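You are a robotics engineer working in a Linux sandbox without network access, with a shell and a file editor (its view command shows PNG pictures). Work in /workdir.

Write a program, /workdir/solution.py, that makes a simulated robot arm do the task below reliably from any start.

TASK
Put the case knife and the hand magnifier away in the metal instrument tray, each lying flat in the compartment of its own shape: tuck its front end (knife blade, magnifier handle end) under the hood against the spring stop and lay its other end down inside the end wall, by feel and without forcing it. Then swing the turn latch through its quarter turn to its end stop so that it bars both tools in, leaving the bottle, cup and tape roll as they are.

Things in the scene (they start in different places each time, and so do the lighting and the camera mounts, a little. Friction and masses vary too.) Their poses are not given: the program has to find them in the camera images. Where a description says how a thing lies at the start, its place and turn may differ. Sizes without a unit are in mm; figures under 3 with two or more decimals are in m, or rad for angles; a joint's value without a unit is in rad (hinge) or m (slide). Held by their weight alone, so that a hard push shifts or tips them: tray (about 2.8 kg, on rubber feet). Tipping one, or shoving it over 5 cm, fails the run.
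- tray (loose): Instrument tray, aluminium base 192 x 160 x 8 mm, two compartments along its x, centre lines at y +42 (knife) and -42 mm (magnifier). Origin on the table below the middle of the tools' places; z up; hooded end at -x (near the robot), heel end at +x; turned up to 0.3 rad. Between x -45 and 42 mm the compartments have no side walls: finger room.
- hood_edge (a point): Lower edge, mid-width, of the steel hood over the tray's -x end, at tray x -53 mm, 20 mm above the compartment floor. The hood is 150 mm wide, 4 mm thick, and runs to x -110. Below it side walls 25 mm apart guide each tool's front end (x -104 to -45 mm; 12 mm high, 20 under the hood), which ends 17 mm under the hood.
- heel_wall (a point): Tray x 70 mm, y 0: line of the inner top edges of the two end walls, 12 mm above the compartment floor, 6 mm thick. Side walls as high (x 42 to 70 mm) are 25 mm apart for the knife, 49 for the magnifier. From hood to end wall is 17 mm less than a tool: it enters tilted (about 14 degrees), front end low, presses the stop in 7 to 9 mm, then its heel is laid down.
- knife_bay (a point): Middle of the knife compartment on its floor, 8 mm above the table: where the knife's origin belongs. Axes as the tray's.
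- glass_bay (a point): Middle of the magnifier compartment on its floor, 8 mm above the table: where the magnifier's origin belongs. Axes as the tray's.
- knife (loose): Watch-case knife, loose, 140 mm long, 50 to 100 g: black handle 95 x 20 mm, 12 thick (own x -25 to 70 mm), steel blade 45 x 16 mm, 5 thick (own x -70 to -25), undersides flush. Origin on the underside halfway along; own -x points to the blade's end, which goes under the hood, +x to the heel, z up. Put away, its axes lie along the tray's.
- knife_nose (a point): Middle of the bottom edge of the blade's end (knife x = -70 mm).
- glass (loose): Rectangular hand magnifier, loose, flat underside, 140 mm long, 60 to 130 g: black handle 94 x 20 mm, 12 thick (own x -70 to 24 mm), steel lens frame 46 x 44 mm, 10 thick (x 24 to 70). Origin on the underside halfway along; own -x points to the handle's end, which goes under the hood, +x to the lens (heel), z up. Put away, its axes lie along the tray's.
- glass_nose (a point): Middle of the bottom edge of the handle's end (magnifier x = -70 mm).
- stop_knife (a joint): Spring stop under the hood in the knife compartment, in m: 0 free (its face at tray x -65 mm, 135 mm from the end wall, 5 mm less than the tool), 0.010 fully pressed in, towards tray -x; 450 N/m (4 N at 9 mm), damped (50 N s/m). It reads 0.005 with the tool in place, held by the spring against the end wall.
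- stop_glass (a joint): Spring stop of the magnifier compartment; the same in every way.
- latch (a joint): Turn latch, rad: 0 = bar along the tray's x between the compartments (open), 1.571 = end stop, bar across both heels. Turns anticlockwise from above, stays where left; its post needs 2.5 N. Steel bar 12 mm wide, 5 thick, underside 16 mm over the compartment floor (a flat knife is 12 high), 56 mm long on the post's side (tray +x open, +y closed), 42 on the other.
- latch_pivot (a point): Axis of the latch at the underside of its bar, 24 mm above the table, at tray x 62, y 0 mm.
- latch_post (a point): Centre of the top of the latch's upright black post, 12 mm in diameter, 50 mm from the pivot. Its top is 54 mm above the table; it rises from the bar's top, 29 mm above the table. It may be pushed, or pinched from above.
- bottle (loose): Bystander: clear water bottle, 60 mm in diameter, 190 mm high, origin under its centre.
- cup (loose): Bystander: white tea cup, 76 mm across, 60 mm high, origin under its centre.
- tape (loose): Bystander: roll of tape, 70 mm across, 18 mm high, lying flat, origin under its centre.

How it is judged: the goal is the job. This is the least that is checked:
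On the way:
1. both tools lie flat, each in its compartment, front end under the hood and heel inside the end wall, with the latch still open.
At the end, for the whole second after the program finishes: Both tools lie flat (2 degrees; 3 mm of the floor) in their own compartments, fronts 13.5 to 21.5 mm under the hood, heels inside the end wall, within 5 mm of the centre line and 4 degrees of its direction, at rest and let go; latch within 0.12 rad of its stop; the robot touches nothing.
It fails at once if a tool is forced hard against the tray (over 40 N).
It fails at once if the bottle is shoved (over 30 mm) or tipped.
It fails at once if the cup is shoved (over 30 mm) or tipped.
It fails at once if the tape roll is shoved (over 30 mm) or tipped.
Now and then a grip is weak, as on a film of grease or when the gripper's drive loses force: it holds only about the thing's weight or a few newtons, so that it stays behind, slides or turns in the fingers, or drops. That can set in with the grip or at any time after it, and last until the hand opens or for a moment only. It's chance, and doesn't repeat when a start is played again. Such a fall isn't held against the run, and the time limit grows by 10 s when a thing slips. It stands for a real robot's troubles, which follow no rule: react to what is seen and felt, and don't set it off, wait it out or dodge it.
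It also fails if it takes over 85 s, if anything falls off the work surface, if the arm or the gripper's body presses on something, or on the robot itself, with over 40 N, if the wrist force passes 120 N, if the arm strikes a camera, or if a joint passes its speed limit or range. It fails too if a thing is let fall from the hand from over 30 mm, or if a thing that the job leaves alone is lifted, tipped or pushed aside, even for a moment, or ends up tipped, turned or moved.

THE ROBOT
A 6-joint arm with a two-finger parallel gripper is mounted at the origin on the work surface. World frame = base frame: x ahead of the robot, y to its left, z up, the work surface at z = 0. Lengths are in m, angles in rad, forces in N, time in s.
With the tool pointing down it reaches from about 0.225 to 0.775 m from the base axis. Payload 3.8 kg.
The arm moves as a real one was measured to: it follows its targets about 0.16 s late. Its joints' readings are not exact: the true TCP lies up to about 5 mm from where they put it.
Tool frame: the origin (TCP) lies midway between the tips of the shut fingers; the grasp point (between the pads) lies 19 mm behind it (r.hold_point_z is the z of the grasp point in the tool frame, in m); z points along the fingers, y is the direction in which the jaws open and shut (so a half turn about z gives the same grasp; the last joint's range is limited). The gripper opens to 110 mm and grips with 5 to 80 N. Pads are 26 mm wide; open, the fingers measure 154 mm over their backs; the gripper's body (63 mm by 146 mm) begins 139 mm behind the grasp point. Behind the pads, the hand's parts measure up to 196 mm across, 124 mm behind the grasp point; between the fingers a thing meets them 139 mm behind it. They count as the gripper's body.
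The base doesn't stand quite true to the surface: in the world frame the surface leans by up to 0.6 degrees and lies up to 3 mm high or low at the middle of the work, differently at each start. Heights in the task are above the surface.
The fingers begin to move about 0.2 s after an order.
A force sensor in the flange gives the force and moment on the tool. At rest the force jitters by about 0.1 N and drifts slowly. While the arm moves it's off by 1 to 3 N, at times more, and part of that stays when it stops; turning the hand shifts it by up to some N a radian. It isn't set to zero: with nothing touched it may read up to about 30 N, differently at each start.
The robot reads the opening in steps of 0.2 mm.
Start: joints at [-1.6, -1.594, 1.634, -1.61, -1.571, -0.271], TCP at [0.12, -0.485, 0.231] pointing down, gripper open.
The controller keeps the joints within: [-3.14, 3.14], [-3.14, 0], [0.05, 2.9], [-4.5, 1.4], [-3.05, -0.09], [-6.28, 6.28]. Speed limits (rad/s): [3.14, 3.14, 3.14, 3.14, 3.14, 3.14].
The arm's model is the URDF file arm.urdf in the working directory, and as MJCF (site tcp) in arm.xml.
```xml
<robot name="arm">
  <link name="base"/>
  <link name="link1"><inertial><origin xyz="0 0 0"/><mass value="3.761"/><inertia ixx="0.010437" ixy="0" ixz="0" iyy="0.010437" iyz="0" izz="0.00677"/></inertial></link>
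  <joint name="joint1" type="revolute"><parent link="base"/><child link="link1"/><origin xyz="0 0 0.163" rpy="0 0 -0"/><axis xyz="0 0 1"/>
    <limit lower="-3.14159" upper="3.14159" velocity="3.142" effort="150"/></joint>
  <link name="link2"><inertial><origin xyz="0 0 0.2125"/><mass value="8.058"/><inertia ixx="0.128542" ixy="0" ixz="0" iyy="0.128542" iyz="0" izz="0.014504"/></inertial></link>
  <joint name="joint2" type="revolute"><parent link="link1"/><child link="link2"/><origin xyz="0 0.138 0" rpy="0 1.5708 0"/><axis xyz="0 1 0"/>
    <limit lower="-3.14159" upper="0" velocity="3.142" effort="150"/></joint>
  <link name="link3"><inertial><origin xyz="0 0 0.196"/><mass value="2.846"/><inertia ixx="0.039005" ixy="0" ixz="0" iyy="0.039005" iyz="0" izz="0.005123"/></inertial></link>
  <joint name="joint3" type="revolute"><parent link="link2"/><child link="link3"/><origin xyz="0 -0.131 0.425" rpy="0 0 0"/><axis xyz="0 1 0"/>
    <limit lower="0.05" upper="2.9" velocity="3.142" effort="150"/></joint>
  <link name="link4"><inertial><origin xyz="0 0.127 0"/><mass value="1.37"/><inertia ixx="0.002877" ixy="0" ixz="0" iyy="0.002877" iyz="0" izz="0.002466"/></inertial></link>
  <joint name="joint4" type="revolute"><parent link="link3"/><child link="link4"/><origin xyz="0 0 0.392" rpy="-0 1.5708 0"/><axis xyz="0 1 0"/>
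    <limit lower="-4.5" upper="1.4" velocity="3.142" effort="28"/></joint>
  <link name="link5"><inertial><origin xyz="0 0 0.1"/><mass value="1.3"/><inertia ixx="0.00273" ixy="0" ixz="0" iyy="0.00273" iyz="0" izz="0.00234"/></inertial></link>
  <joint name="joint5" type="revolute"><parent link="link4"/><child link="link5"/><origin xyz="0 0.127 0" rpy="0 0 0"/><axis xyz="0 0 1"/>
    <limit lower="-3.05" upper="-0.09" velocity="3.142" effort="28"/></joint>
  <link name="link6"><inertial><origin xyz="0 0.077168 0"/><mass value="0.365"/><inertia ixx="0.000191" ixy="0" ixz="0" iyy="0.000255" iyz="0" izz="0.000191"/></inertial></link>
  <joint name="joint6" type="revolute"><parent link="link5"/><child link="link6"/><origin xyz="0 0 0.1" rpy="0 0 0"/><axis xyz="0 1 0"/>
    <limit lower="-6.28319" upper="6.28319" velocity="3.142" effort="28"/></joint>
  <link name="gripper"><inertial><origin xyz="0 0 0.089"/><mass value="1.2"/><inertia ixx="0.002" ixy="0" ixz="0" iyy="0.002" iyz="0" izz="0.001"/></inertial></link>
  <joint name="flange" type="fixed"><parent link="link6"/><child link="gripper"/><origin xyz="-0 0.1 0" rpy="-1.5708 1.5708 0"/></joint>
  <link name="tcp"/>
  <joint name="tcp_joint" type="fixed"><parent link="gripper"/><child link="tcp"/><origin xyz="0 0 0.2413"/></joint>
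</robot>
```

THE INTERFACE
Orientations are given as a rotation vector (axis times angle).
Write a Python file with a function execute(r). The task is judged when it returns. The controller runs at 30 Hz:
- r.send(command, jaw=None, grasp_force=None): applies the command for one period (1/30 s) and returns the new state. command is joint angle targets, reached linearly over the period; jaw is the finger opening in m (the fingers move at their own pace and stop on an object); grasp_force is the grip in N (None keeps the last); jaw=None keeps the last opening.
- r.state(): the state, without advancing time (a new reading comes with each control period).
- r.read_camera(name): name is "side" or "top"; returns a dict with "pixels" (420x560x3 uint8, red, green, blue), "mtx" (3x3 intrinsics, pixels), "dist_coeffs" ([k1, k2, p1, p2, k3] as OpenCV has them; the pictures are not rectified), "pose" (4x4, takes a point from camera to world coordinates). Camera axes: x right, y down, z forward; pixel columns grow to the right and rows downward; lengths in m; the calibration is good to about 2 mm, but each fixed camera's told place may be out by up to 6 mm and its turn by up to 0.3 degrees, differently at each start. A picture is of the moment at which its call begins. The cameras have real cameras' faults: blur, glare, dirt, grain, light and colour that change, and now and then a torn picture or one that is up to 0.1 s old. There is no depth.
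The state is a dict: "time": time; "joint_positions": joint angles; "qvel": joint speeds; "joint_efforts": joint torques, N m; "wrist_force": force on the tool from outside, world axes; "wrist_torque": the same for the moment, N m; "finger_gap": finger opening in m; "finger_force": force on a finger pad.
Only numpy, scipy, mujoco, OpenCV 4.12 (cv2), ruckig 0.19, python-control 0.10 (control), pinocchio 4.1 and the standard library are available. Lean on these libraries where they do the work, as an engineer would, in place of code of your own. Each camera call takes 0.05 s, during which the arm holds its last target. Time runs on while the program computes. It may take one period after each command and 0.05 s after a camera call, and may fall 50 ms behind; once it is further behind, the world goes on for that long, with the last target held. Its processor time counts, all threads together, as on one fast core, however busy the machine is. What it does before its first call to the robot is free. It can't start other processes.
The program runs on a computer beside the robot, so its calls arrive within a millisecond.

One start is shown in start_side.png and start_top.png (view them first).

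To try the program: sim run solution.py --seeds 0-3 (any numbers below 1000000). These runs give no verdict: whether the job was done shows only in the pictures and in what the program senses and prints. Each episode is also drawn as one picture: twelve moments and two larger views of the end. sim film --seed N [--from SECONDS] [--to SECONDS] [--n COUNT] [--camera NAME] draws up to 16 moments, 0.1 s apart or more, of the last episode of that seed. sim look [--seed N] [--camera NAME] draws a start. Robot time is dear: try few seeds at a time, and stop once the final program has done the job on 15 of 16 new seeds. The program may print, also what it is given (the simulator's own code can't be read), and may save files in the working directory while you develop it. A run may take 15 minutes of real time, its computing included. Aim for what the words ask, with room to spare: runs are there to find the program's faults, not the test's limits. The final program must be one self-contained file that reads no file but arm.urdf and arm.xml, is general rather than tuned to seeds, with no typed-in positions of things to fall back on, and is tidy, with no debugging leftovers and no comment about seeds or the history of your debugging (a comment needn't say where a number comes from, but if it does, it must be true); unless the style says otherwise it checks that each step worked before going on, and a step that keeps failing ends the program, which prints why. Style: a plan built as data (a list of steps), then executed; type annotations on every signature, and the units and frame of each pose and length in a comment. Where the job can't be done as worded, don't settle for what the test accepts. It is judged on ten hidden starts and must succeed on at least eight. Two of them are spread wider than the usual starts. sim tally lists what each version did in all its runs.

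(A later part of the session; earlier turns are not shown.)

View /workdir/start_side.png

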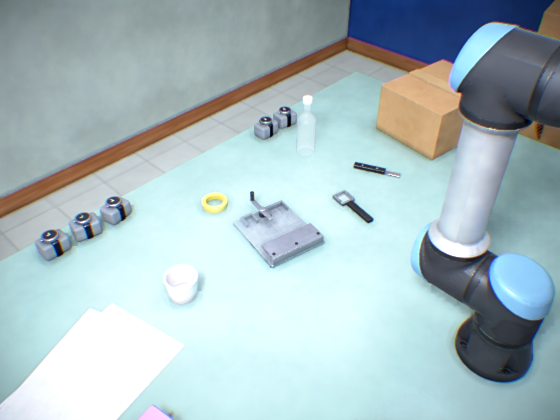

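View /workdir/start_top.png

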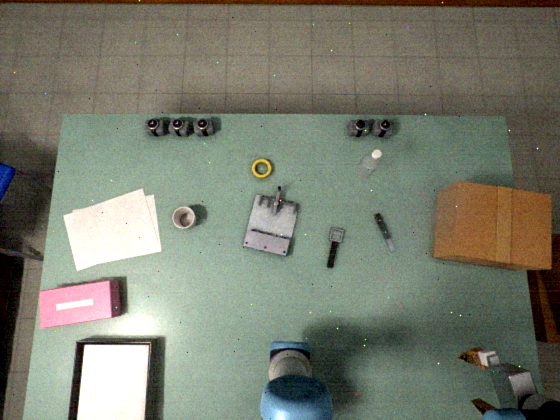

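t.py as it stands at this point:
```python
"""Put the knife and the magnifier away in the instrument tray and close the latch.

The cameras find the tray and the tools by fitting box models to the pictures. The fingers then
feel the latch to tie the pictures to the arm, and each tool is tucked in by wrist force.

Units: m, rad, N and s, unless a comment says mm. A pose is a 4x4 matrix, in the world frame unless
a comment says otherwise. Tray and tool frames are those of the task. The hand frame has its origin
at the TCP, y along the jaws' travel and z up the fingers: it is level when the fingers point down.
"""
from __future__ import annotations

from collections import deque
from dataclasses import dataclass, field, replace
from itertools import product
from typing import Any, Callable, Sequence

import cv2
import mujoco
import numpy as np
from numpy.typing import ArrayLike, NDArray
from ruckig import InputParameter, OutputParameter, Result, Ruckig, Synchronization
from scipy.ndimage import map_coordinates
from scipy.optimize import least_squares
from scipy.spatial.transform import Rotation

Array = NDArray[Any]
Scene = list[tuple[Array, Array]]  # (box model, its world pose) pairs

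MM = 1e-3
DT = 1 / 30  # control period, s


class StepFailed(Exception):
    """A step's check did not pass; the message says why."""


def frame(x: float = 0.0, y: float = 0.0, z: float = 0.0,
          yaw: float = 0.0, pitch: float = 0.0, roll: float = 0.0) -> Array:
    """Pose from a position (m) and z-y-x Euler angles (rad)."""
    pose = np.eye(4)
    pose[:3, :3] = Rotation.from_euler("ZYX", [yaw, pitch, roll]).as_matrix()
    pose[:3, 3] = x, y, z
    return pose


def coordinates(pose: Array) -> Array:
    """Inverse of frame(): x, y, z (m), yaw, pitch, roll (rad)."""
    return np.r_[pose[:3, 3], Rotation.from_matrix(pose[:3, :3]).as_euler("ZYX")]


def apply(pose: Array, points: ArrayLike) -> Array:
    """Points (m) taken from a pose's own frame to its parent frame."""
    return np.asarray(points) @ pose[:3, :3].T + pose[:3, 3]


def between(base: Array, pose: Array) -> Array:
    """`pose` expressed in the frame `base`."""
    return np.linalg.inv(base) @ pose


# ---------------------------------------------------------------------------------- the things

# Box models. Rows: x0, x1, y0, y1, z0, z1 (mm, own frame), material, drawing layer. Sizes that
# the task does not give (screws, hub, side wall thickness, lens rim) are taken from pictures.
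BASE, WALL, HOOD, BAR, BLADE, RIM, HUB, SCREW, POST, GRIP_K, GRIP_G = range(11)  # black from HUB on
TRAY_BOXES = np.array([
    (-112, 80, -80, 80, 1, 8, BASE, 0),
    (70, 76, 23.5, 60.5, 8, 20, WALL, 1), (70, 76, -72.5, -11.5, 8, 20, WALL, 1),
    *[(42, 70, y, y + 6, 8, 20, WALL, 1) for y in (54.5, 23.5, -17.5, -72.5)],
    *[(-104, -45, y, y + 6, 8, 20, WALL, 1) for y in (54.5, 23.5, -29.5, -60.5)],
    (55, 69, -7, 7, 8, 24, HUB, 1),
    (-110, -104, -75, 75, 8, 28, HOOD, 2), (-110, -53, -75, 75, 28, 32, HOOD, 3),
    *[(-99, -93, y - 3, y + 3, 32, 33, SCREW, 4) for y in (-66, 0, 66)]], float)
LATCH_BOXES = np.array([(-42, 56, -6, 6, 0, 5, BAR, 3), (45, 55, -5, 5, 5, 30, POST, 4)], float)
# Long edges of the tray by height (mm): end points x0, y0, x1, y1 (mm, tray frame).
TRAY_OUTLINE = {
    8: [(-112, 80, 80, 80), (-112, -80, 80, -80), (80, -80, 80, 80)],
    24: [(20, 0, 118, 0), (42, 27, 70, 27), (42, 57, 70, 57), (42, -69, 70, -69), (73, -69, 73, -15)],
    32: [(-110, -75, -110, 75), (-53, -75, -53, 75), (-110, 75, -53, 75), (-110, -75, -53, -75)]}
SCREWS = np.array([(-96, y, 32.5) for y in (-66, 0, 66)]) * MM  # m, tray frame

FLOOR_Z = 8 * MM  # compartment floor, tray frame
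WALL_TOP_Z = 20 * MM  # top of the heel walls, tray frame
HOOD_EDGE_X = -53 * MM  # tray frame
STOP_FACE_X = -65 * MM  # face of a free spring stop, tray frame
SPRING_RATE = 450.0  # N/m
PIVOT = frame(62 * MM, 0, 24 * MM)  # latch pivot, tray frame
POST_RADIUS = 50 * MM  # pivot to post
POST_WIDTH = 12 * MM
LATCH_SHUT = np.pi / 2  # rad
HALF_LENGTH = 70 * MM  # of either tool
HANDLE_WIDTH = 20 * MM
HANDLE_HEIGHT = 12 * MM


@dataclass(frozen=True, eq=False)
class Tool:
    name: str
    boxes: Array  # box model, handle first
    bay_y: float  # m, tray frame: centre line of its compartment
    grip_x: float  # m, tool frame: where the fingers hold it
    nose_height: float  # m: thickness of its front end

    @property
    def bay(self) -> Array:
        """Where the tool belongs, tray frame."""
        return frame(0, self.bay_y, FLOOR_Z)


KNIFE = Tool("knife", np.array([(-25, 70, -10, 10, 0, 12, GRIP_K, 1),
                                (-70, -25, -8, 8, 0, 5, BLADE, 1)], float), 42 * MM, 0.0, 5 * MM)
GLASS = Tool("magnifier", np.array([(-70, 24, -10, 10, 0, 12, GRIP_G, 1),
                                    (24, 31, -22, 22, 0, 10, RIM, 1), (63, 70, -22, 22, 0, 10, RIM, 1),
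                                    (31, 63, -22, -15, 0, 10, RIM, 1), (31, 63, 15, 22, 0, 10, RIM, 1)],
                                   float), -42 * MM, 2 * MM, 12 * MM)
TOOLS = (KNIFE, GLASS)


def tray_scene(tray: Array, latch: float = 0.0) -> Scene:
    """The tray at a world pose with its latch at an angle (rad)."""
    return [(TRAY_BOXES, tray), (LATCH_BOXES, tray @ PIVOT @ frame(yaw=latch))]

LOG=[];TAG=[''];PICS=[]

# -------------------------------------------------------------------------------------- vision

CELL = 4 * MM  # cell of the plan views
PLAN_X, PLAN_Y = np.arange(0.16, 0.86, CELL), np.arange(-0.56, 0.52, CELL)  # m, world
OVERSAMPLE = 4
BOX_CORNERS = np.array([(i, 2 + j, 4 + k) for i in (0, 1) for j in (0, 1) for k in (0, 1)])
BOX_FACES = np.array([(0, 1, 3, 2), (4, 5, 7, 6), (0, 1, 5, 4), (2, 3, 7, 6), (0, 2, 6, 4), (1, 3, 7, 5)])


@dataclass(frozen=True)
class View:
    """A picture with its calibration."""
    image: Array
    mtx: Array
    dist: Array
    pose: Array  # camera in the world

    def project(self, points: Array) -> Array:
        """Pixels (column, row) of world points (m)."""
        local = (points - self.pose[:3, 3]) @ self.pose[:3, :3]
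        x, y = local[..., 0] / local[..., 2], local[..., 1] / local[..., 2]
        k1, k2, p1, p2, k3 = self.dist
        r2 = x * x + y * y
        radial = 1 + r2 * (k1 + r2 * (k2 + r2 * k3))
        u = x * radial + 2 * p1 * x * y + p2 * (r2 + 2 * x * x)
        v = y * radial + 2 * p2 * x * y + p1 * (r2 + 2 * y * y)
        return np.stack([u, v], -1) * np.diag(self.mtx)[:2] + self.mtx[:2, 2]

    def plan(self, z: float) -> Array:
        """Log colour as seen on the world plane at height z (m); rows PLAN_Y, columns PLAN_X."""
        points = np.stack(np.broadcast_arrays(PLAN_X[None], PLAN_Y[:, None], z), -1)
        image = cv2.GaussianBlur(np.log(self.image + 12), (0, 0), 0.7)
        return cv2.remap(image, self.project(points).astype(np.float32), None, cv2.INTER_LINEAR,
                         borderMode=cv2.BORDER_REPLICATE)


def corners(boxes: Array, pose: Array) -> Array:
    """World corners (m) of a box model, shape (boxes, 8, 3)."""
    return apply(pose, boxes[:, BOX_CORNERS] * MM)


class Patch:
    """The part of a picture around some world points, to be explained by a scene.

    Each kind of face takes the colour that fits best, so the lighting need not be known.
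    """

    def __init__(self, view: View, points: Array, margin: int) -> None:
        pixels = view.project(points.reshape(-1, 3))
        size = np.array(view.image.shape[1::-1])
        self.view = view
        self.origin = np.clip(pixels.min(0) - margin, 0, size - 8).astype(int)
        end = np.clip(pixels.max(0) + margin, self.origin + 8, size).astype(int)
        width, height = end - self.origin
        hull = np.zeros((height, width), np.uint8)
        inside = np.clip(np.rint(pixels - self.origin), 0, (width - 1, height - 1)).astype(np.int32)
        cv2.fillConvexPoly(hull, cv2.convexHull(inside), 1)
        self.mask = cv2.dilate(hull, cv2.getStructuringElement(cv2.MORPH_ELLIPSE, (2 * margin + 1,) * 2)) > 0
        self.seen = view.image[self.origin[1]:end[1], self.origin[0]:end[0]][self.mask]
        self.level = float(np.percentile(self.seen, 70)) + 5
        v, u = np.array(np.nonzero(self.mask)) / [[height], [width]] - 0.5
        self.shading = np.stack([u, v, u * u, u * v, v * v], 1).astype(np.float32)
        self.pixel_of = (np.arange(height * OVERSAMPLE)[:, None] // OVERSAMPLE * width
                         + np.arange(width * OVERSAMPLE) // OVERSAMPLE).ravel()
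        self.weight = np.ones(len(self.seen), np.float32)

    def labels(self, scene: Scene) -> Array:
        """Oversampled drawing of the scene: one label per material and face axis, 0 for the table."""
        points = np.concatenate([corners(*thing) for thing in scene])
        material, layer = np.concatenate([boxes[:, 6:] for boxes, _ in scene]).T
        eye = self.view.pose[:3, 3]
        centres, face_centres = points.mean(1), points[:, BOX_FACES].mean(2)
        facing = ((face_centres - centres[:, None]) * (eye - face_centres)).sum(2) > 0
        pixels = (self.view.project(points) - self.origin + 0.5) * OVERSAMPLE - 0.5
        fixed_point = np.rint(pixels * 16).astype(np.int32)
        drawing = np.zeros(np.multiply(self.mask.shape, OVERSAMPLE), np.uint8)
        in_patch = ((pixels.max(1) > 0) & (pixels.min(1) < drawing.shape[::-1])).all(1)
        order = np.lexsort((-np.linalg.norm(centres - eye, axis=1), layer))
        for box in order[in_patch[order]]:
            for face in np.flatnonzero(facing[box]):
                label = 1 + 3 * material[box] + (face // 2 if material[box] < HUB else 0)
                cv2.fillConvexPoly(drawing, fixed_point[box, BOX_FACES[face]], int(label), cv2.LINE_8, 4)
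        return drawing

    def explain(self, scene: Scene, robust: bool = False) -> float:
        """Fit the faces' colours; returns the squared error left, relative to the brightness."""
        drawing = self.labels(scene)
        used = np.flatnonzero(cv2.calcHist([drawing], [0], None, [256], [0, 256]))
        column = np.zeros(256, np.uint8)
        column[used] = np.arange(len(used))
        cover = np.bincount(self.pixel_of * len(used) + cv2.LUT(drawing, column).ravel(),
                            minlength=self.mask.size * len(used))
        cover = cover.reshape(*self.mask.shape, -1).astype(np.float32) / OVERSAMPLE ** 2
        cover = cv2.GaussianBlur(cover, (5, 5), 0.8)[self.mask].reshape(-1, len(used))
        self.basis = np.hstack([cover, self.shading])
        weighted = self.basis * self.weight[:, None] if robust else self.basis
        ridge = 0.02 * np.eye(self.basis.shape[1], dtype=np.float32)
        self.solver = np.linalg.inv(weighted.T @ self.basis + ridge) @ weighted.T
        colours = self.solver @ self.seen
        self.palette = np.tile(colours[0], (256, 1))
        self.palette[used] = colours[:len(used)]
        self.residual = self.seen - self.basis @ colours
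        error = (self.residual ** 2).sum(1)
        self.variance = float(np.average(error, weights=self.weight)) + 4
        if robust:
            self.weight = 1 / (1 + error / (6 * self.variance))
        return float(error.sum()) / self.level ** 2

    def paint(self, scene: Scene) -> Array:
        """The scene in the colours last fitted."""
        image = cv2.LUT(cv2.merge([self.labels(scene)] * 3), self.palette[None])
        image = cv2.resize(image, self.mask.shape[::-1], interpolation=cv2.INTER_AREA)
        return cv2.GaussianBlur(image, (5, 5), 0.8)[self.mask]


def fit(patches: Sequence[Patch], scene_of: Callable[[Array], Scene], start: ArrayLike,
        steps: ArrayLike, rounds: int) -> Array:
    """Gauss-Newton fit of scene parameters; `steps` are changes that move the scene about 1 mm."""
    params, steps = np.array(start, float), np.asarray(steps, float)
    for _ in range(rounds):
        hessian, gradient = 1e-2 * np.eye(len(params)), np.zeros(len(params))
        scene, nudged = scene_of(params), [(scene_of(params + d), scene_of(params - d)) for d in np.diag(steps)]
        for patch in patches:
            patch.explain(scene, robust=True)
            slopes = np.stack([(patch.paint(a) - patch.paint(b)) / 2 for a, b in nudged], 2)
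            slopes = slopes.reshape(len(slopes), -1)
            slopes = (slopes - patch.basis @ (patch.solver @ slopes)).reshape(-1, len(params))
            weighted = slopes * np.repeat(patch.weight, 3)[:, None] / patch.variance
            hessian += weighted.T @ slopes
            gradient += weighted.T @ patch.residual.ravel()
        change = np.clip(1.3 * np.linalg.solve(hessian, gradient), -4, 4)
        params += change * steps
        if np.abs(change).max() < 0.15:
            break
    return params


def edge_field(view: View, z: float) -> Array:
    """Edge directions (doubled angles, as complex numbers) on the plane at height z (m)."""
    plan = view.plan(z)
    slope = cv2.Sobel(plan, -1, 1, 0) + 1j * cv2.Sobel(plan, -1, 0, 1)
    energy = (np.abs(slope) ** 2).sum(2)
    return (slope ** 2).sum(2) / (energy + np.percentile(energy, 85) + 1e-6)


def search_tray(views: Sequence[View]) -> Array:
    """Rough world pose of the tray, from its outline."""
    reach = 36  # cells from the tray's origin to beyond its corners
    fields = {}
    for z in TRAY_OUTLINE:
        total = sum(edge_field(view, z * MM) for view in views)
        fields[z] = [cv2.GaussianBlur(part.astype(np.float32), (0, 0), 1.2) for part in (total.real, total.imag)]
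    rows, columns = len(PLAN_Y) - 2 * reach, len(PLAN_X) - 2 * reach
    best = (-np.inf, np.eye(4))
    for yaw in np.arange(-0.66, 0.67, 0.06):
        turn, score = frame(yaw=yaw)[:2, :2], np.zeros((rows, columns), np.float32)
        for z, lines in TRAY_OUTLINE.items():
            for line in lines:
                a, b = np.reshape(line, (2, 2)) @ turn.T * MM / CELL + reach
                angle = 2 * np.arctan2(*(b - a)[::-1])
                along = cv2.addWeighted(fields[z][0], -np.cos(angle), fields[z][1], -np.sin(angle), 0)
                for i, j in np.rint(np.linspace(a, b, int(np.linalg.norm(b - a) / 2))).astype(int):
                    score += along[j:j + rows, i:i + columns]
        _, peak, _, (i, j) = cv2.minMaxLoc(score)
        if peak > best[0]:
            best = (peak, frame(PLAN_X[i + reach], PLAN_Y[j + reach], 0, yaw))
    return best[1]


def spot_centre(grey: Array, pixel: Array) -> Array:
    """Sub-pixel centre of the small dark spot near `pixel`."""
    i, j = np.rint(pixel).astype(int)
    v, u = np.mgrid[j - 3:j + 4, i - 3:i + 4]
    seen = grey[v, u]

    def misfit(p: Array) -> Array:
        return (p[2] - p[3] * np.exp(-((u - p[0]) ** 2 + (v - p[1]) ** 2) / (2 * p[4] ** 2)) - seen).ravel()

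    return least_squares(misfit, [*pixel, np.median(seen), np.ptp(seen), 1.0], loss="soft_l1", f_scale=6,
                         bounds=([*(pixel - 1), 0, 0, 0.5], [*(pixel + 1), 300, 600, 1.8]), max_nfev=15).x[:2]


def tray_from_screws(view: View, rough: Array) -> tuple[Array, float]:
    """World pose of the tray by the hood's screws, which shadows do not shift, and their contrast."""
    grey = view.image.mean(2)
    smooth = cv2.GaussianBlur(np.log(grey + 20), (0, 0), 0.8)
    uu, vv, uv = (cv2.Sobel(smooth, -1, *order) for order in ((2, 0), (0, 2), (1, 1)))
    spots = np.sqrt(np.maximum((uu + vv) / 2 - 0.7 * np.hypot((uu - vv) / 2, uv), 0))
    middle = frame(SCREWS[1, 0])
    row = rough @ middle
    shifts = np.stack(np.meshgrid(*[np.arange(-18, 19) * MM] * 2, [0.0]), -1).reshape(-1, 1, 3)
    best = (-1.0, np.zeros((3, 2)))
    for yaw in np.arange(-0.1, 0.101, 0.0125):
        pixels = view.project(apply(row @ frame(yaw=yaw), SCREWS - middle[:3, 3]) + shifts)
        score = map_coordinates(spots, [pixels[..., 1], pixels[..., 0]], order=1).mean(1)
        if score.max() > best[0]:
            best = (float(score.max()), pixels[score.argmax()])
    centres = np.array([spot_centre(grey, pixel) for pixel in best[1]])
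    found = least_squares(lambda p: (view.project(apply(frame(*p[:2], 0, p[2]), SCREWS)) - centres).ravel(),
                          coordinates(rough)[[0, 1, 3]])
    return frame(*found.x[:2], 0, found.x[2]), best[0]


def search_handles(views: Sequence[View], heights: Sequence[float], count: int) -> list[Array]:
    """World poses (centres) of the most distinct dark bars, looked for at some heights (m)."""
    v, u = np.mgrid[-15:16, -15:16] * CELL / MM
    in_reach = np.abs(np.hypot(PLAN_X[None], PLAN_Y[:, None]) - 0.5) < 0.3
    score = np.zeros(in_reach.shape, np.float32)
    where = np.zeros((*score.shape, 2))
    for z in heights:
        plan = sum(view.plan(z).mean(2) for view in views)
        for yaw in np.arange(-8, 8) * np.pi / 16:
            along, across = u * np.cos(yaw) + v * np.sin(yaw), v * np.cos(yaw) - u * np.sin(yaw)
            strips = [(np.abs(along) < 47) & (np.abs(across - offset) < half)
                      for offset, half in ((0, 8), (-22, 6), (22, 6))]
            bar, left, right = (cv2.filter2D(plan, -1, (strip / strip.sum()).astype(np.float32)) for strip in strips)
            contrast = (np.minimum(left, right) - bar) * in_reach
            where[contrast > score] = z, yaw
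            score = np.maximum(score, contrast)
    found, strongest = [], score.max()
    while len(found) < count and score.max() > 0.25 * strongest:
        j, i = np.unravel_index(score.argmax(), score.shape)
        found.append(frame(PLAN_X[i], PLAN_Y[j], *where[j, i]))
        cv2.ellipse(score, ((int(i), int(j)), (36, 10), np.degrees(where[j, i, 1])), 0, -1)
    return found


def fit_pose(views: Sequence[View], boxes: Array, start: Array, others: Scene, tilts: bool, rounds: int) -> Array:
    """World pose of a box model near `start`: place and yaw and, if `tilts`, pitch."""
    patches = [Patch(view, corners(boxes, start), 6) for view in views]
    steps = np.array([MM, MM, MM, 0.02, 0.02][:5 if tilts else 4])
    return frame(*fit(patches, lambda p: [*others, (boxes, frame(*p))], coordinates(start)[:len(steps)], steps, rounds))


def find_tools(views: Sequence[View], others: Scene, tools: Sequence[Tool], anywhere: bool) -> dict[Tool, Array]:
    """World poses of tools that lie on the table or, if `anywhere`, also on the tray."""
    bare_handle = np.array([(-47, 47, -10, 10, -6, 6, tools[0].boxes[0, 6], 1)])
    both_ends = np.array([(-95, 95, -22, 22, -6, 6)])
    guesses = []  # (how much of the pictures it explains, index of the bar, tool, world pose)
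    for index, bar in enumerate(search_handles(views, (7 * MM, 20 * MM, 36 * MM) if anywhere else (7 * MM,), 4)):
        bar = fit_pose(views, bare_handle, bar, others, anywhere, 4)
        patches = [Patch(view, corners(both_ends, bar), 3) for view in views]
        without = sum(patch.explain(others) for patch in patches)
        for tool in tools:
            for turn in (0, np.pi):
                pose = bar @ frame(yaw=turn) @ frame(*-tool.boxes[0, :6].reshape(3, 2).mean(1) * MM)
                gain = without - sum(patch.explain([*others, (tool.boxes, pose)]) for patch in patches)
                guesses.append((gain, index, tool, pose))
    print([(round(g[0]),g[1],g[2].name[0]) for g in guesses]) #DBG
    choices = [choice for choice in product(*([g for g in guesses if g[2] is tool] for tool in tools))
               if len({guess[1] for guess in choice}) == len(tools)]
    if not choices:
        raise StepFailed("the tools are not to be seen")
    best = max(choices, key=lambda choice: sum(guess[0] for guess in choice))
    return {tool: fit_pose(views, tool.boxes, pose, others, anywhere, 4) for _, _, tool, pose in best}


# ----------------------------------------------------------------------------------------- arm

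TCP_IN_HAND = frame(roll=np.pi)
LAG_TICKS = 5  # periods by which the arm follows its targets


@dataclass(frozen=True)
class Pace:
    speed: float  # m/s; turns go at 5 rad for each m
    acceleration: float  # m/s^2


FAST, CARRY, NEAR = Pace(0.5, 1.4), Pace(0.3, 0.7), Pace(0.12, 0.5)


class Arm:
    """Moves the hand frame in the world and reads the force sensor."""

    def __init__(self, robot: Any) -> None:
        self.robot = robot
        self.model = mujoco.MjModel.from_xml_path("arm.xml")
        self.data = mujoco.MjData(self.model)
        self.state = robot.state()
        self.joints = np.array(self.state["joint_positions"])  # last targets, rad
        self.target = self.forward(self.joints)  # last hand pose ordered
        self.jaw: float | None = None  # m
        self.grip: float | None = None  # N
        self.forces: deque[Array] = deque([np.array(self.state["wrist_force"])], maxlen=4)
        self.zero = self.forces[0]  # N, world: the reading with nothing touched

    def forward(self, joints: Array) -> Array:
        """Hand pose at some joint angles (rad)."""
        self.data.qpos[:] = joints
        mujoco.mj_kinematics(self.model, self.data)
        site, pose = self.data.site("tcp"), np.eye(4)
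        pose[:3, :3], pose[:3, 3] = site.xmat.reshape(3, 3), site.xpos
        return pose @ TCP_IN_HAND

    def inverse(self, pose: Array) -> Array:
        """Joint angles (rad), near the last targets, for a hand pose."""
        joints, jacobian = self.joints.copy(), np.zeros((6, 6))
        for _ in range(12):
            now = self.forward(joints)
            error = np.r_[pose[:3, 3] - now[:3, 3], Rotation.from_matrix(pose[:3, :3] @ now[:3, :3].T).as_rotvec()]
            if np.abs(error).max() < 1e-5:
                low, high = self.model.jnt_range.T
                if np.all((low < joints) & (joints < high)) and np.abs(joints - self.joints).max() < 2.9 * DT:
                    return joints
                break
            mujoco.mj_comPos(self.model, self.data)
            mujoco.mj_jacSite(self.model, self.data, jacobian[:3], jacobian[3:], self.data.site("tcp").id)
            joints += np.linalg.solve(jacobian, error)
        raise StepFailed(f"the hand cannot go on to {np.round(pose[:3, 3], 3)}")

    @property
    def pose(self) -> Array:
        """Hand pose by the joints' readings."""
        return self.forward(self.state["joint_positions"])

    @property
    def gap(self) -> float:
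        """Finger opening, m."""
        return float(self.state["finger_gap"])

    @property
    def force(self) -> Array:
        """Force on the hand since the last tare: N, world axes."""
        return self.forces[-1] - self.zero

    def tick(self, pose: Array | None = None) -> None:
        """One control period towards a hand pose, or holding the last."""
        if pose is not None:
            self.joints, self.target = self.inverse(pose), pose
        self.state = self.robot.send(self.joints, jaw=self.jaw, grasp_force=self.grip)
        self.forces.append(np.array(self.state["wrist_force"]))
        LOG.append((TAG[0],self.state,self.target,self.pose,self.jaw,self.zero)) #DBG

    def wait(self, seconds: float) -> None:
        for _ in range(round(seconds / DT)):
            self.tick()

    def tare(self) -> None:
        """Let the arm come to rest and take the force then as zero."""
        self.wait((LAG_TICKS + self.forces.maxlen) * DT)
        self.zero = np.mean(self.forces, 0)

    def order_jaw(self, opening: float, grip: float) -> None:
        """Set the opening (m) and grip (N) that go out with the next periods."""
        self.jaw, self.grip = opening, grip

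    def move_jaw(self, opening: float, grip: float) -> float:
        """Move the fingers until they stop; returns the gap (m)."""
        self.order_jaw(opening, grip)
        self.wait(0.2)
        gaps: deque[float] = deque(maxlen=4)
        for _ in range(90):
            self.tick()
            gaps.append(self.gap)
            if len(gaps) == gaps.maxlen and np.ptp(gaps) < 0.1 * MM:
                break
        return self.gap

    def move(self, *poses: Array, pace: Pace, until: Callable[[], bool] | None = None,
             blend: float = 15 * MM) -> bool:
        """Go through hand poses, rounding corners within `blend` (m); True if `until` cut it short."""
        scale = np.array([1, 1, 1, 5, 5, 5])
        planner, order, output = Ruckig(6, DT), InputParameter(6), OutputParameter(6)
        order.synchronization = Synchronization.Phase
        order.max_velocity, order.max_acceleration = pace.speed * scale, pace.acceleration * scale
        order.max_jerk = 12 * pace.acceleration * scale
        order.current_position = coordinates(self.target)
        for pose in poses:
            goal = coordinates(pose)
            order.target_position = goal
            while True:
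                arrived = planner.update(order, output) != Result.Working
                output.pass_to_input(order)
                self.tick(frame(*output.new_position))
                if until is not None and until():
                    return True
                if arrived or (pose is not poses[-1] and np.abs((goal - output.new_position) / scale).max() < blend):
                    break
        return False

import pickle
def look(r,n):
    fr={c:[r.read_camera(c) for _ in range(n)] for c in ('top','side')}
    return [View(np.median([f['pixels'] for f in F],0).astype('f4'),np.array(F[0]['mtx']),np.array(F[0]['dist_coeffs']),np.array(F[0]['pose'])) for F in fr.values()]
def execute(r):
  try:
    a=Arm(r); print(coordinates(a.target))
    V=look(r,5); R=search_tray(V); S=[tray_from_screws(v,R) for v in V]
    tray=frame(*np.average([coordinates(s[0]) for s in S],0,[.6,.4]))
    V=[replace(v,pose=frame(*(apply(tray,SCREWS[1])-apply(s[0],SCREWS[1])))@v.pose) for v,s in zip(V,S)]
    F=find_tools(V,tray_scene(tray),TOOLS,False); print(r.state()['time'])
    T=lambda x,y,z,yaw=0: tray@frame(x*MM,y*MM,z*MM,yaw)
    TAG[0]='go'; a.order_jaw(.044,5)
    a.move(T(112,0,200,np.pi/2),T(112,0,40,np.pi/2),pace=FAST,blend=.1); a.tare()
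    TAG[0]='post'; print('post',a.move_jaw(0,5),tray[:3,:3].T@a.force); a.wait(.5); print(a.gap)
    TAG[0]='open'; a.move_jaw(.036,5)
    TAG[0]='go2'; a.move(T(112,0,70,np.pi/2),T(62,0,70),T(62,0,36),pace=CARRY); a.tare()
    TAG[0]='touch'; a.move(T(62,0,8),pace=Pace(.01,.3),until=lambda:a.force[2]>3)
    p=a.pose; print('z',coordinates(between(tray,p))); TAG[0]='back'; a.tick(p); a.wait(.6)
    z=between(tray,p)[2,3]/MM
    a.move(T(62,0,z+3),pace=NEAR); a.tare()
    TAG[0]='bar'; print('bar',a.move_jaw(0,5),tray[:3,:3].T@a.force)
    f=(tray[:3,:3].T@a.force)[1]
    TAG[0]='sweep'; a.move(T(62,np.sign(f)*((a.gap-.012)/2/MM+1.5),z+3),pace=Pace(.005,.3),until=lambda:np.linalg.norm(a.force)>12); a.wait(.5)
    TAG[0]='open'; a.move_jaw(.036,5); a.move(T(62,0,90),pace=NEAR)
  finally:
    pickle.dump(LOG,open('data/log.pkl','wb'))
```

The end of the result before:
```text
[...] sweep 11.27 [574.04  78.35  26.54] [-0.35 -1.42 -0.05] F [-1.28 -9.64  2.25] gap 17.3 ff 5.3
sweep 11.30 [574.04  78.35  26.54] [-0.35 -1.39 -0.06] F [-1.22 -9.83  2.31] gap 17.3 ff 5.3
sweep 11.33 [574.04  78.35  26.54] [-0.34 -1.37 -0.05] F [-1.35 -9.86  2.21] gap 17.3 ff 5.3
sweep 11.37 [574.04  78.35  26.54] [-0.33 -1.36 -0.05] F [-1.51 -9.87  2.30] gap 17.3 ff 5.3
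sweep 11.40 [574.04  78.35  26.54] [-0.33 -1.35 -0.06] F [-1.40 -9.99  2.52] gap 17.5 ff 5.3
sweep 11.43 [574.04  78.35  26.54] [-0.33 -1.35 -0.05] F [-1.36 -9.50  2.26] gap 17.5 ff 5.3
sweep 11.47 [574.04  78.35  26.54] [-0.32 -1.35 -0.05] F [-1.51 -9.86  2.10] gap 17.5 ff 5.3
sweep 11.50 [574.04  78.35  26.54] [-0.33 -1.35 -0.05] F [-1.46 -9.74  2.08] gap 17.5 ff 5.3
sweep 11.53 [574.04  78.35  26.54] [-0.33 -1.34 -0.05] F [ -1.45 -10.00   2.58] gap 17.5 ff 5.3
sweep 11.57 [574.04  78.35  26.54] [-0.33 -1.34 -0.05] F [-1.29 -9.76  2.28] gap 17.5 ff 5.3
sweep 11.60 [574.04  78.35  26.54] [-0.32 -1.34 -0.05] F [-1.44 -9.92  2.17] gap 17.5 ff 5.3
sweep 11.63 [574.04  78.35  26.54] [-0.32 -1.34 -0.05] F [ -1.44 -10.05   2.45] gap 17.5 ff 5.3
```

```bash
cd /workdir; sim film --seed 0 --from 3.4 --to 11.4 --n 9 --camera side
```

View /workdir/pics/film_13_0.png

```text
picture: /workdir/pics/part_0_0.png
```

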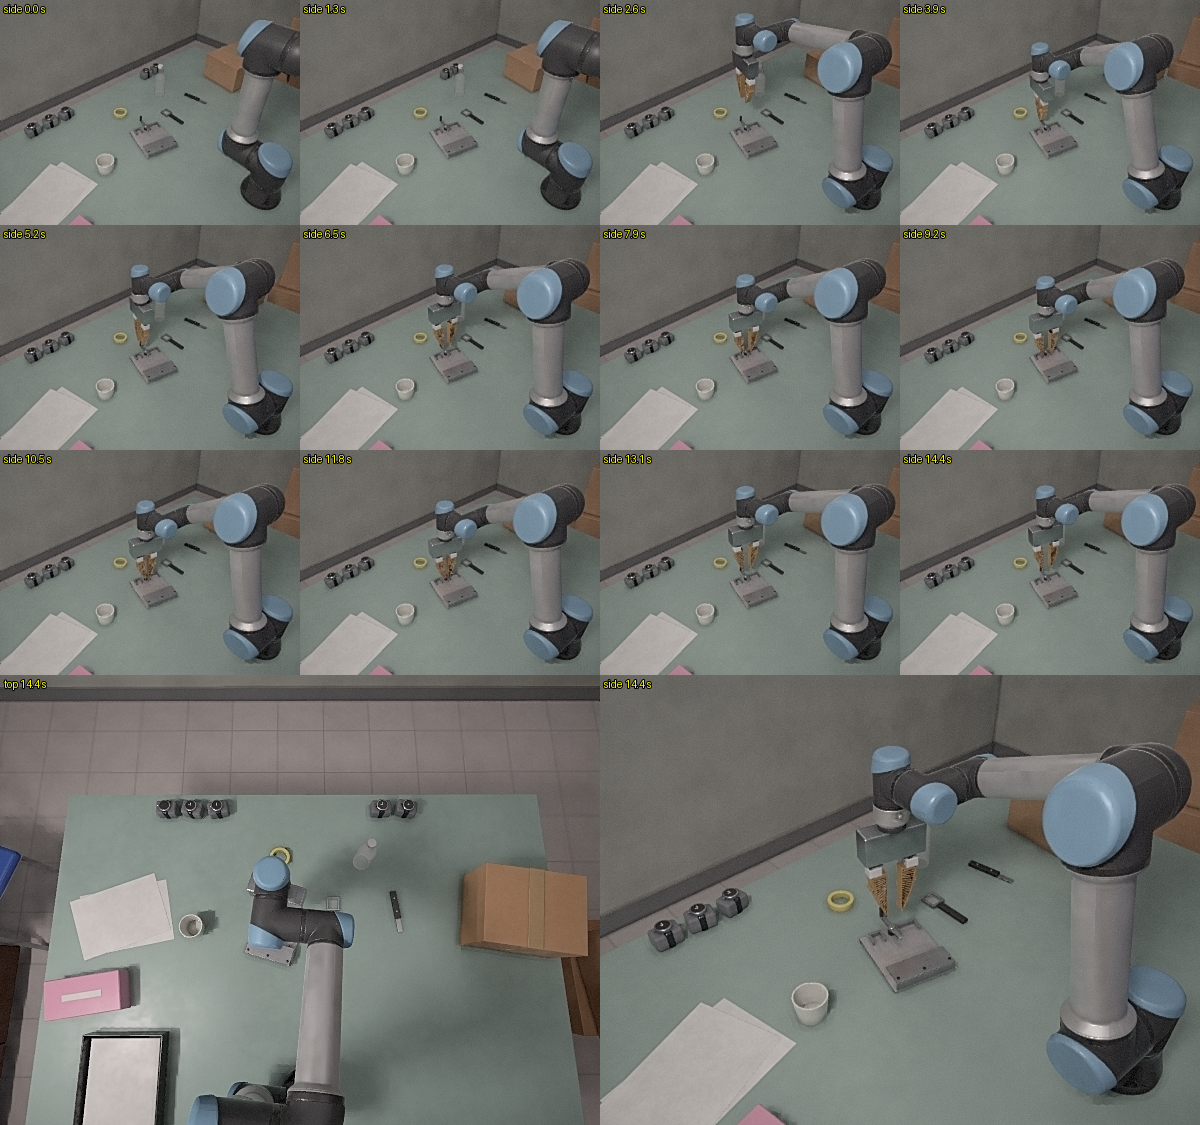

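```bash
cd /workdir; cat > exp2.py <<'E'
import pickle
def look(r,n):
    fr={c:[r.read_camera(c) for _ in range(n)] for c in ('top','side')}
    return [View(np.median([f['pixels'] for f in F],0).astype('f4'),np.array(F[0]['mtx']),np.array(F[0]['dist_coeffs']),np.array(F[0]['pose'])) for F in fr.values()]
def touch(a,low):
    a.tare(); TAG[0]='touch'
    assert a.move(low,pace=Pace(.015,.3),until=lambda:a.force[2]>5)
    return a.pose
def pinch(a):
    a.tare(); TAG[0]='pinch'; a.move_jaw(0,5); calm=0
    for i in range(90):
        ax=a.target[:3,1]; f=ax@a.force; off=ax@(a.pose-a.target)[:3,3]
        a.tick(a.target@frame(y=.5*(off+f/15000)))
        calm=calm+1 if abs(f)<1.5 else 0
        if calm>=3: break
    print('pinch',i,a.gap); p=a.pose; a.move_jaw(.036,5); TAG[0]=''; return p
def execute(r):
  try:
    a=Arm(r)
    V=look(r,5); R=search_tray(V); S=[tray_from_screws(v,R) for v in V]
    tray=frame(*np.average([coordinates(s[0]) for s in S],0,[.6,.4]))
    V=[replace(v,pose=frame(*(apply(tray,SCREWS[1])-apply(s[0],SCREWS[1])))@v.pose) for v,s in zip(V,S)]
    F=find_tools(V,tray_scene(tray),TOOLS,False); t0=tray
    T=lambda x,y,z,yaw=0: tray@frame(x*MM,y*MM,z*MM,yaw)
    a.order_jaw(.040,5)
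    a.move(T(-12,0,150),T(-12,0,20),pace=FAST,blend=.08)
    p=touch(a,T(-12,0,-5)); dz=between(tray,p)[2,3]-FLOOR_Z; print('dz',dz); tray=tray@frame(z=dz+.001)
    TAG[0]='up'; a.move(T(-12,0,26),T(62,0,24),pace=CARRY,blend=.003)
    p=pinch(a); dy=between(tray,p)[1,3]; print('dy',dy); tray=tray@frame(y=dy)
    a.move(T(62,0,68),T(112,2,68,np.pi/2),T(112,2,38,np.pi/2),pace=FAST,blend=.005)
    p=pinch(a); dx=between(tray,p)[0,3]-.112; print('dx',dx); tray=tray@frame(x=dx)
    a.move(T(112,2,90,np.pi/2),pace=FAST)
    corr=tray@np.linalg.inv(t0)
    for tool in TOOLS:
        c=coordinates(corr@F[tool]); P=frame(c[0],c[1],tray[2,3],c[3]); G=P@frame(tool.grip_x)
        a.order_jaw(.038,5); TAG[0]=''
        a.move(G@frame(z=.09),G@frame(z=.010),pace=FAST)
        p=touch(a,G@frame(z=-.012)); z=p[2,3]+.001; print('table',z-P[2,3]); G[2,3]=z
        TAG[0]='grasp'; a.move(G@frame(z=.0015),pace=NEAR); a.tare(); print('gap',a.move_jaw(0,25),a.state['finger_force'])
        hold=frame(tool.grip_x,0,.0015)
        H=lambda x,z,th: tray@frame(x*MM,tool.bay_y,FLOOR_Z+z*MM,0,-np.radians(th))@frame(HALF_LENGTH)@hold
        a.move(G@frame(z=.07),pace=CARRY); a.wait(.4); print('weight',a.force,a.gap)
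        TAG[0]='carry'; a.move(H(-36,50,12),H(-36,14,12),pace=CARRY); a.wait(.3)
        PICS.append(('hover',tool.name,look(r,2),tray,corr,a.pose,hold)); a.tare()
        TAG[0]='down'; print(a.move(H(-36,1.5,12),pace=Pace(.02,.3),until=lambda:np.linalg.norm(a.force)>5)); a.tare()
        TAG[0]='in'; print(a.move(H(-85,1.5,12),pace=Pace(.012,.3),until=lambda:np.linalg.norm(a.force)>8))
        n=between(tray,a.pose@np.linalg.inv(hold)@frame(-HALF_LENGTH)); x=n[0,3]/MM; print('nose',x)
        a.move(H(x+2,1.5,12),pace=NEAR); a.wait(.4)
        TAG[0]='lay'; x+=2; xe=x-tool.nose_height/MM*.2
        print(a.move(H(xe,0,0),pace=Pace(.03,.3),until=lambda:np.linalg.norm(a.force)>12)); a.wait(.4)
        a.move_jaw(.03,5); TAG[0]=''; a.move(a.target@frame(z=.08),pace=CARRY)
    A=lambda ang,z: tray@PIVOT@frame(yaw=ang)@frame(POST_RADIUS,0,z-.024)
    a.move(A(0,.09),A(0,.037),pace=CARRY); a.tare(); TAG[0]='latch'
    for ang in np.r_[np.linspace(0,1.55,70),np.arange(1.55,2.1,.008)]:
        a.tick(A(ang,.037))
        if np.linalg.norm(a.force)>8: break
    print('latch',ang,coordinates(between(tray@PIVOT,a.pose)))
    a.move(A(ang-.15,.037),A(ang-.15,.2),pace=CARRY,blend=.001); TAG[0]=''
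    a.move(frame(.15,-.45,.23),pace=FAST); a.wait(.3); PICS.append(('end','',look(r,3),tray,corr,a.pose,None))
  finally:
    pickle.dump(LOG,open('data/log.pkl','wb'))
    pickle.dump([(p[0],p[1],[(v.image,v.mtx,v.dist,v.pose) for v in p[2]],*p[3:]) for p in PICS],open('data/pics.pkl','wb'))
E
cat src/0_head.py dbg_head.py src/1_vision.py src/2_arm.py exp2.py > t.py; sim run t.py --seeds 0
cat > plot.py <<'E'
import pickle,sys,numpy as np,cv2
L=pickle.load(open(sys.argv[1],'rb')); t0,t1=map(float,sys.argv[2:4])
L=[l for l in L if t0<=l[1]['time']<=t1]; W,H=1800,800; im=np.full((H,W,3),255,'u1')
X=lambda t:int((t-t0)/(t1-t0)*(W-1)); Y=lambda f:int(H/2-f*H/28)
for f in range(-14,15,2): cv2.line(im,(0,Y(f)),(W,Y(f)),(220,)*3); cv2.putText(im,str(f),(0,Y(f)),0,.4,(0,0,0))
for t in range(int(t0)+1,int(t1)+1): cv2.line(im,(X(t),0),(X(t),H),(220,)*3); cv2.putText(im,str(t),(X(t),H-5),0,.4,(0,0,0))
def lev(t):
    y=np.arctan2(t[1,0],t[0,0]); return np.array([[np.cos(y),np.sin(y),0],[-np.sin(y),np.cos(y),0],[0,0,1]])
F=np.array([np.r_[lev(l[2])@(l[1]['wrist_force']-l[5]),l[1]['finger_gap']*300,l[1]['finger_force']/5] for l in L])
for k,c in enumerate([(0,0,255),(0,160,0),(255,0,0),(0,0,0),(200,0,200)]):
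    cv2.polylines(im,[np.array([(X(l[1]['time']),Y(f)) for l,f in zip(L,F[:,k])])],False,c,1,cv2.LINE_AA)
p=None;n=0
for l in L:
    if l[0]!=p: p=l[0]; n+=1; cv2.putText(im,'|'+p,(X(l[1]['time']),15+n%3*14),0,.45,(0,0,0))
cv2.imwrite('/tmp/p.png',im)
E
python3 plot.py data/log.pkl 0 60
```

View /tmp/p.png

```text
seed 0: stopped at 1.46 s: the program stopped with an error, or used up its computing time (1.46 s, 0.46 s of it while the program computed)
  peaks (forces smoothed over 0.04 s; joint_speed as a share of its limit): {'wrist_N': 2.55, 'joint_speed': 0.71}
  printed:
    Traceback (most recent call last):
      File "/workdir/t.py", line 531, in execute
        a.move(T(-12,0,150),T(-12,0,20),pace=FAST,blend=.08)
        ~~~~~~^^^^^^^^^^^^^^^^^^^^^^^^^^^^^^^^^^^^^^^^^^^^^^
      File "/workdir/t.py", line 499, in move
        self.tick(frame(*output.new_position))
        ~~~~~~~~~^^^^^^^^^^^^^^^^^^^^^^^^^^^^^
      File "/workdir/t.py", line 454, in tick
        self.joints, self.target = self.inverse(pose), pose
                                   ~~~~~~~~~~~~^^^^^^
      File "/workdir/t.py", line 434, in inverse
        raise StepFailed(f"the hand cannot go on to {np.round(pose[:3, 3], 3)}")
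    program.StepFailed: the hand cannot go on to [ 0.223 -0.329  0.209]
    [(235, 0, 'k'), (238, 0, 'k'), (281, 0, 'm'), (228, 0, 'm'), (247, 1, 'k'), (220, 1, 'k'), (221, 1, 'm'), (221, 1, 'm'), (33, 2, 'k'), (88, 2, 'k'), (46, 2, 'm'), (36, 2, 'm'), (36, 3, 'k'), (24, 3, 'k'), (21, 3, 'm'), (22, 3, 'm')]
seed 0 drawn, picture: /workdir/pics/film_14_0.png
1 run
```

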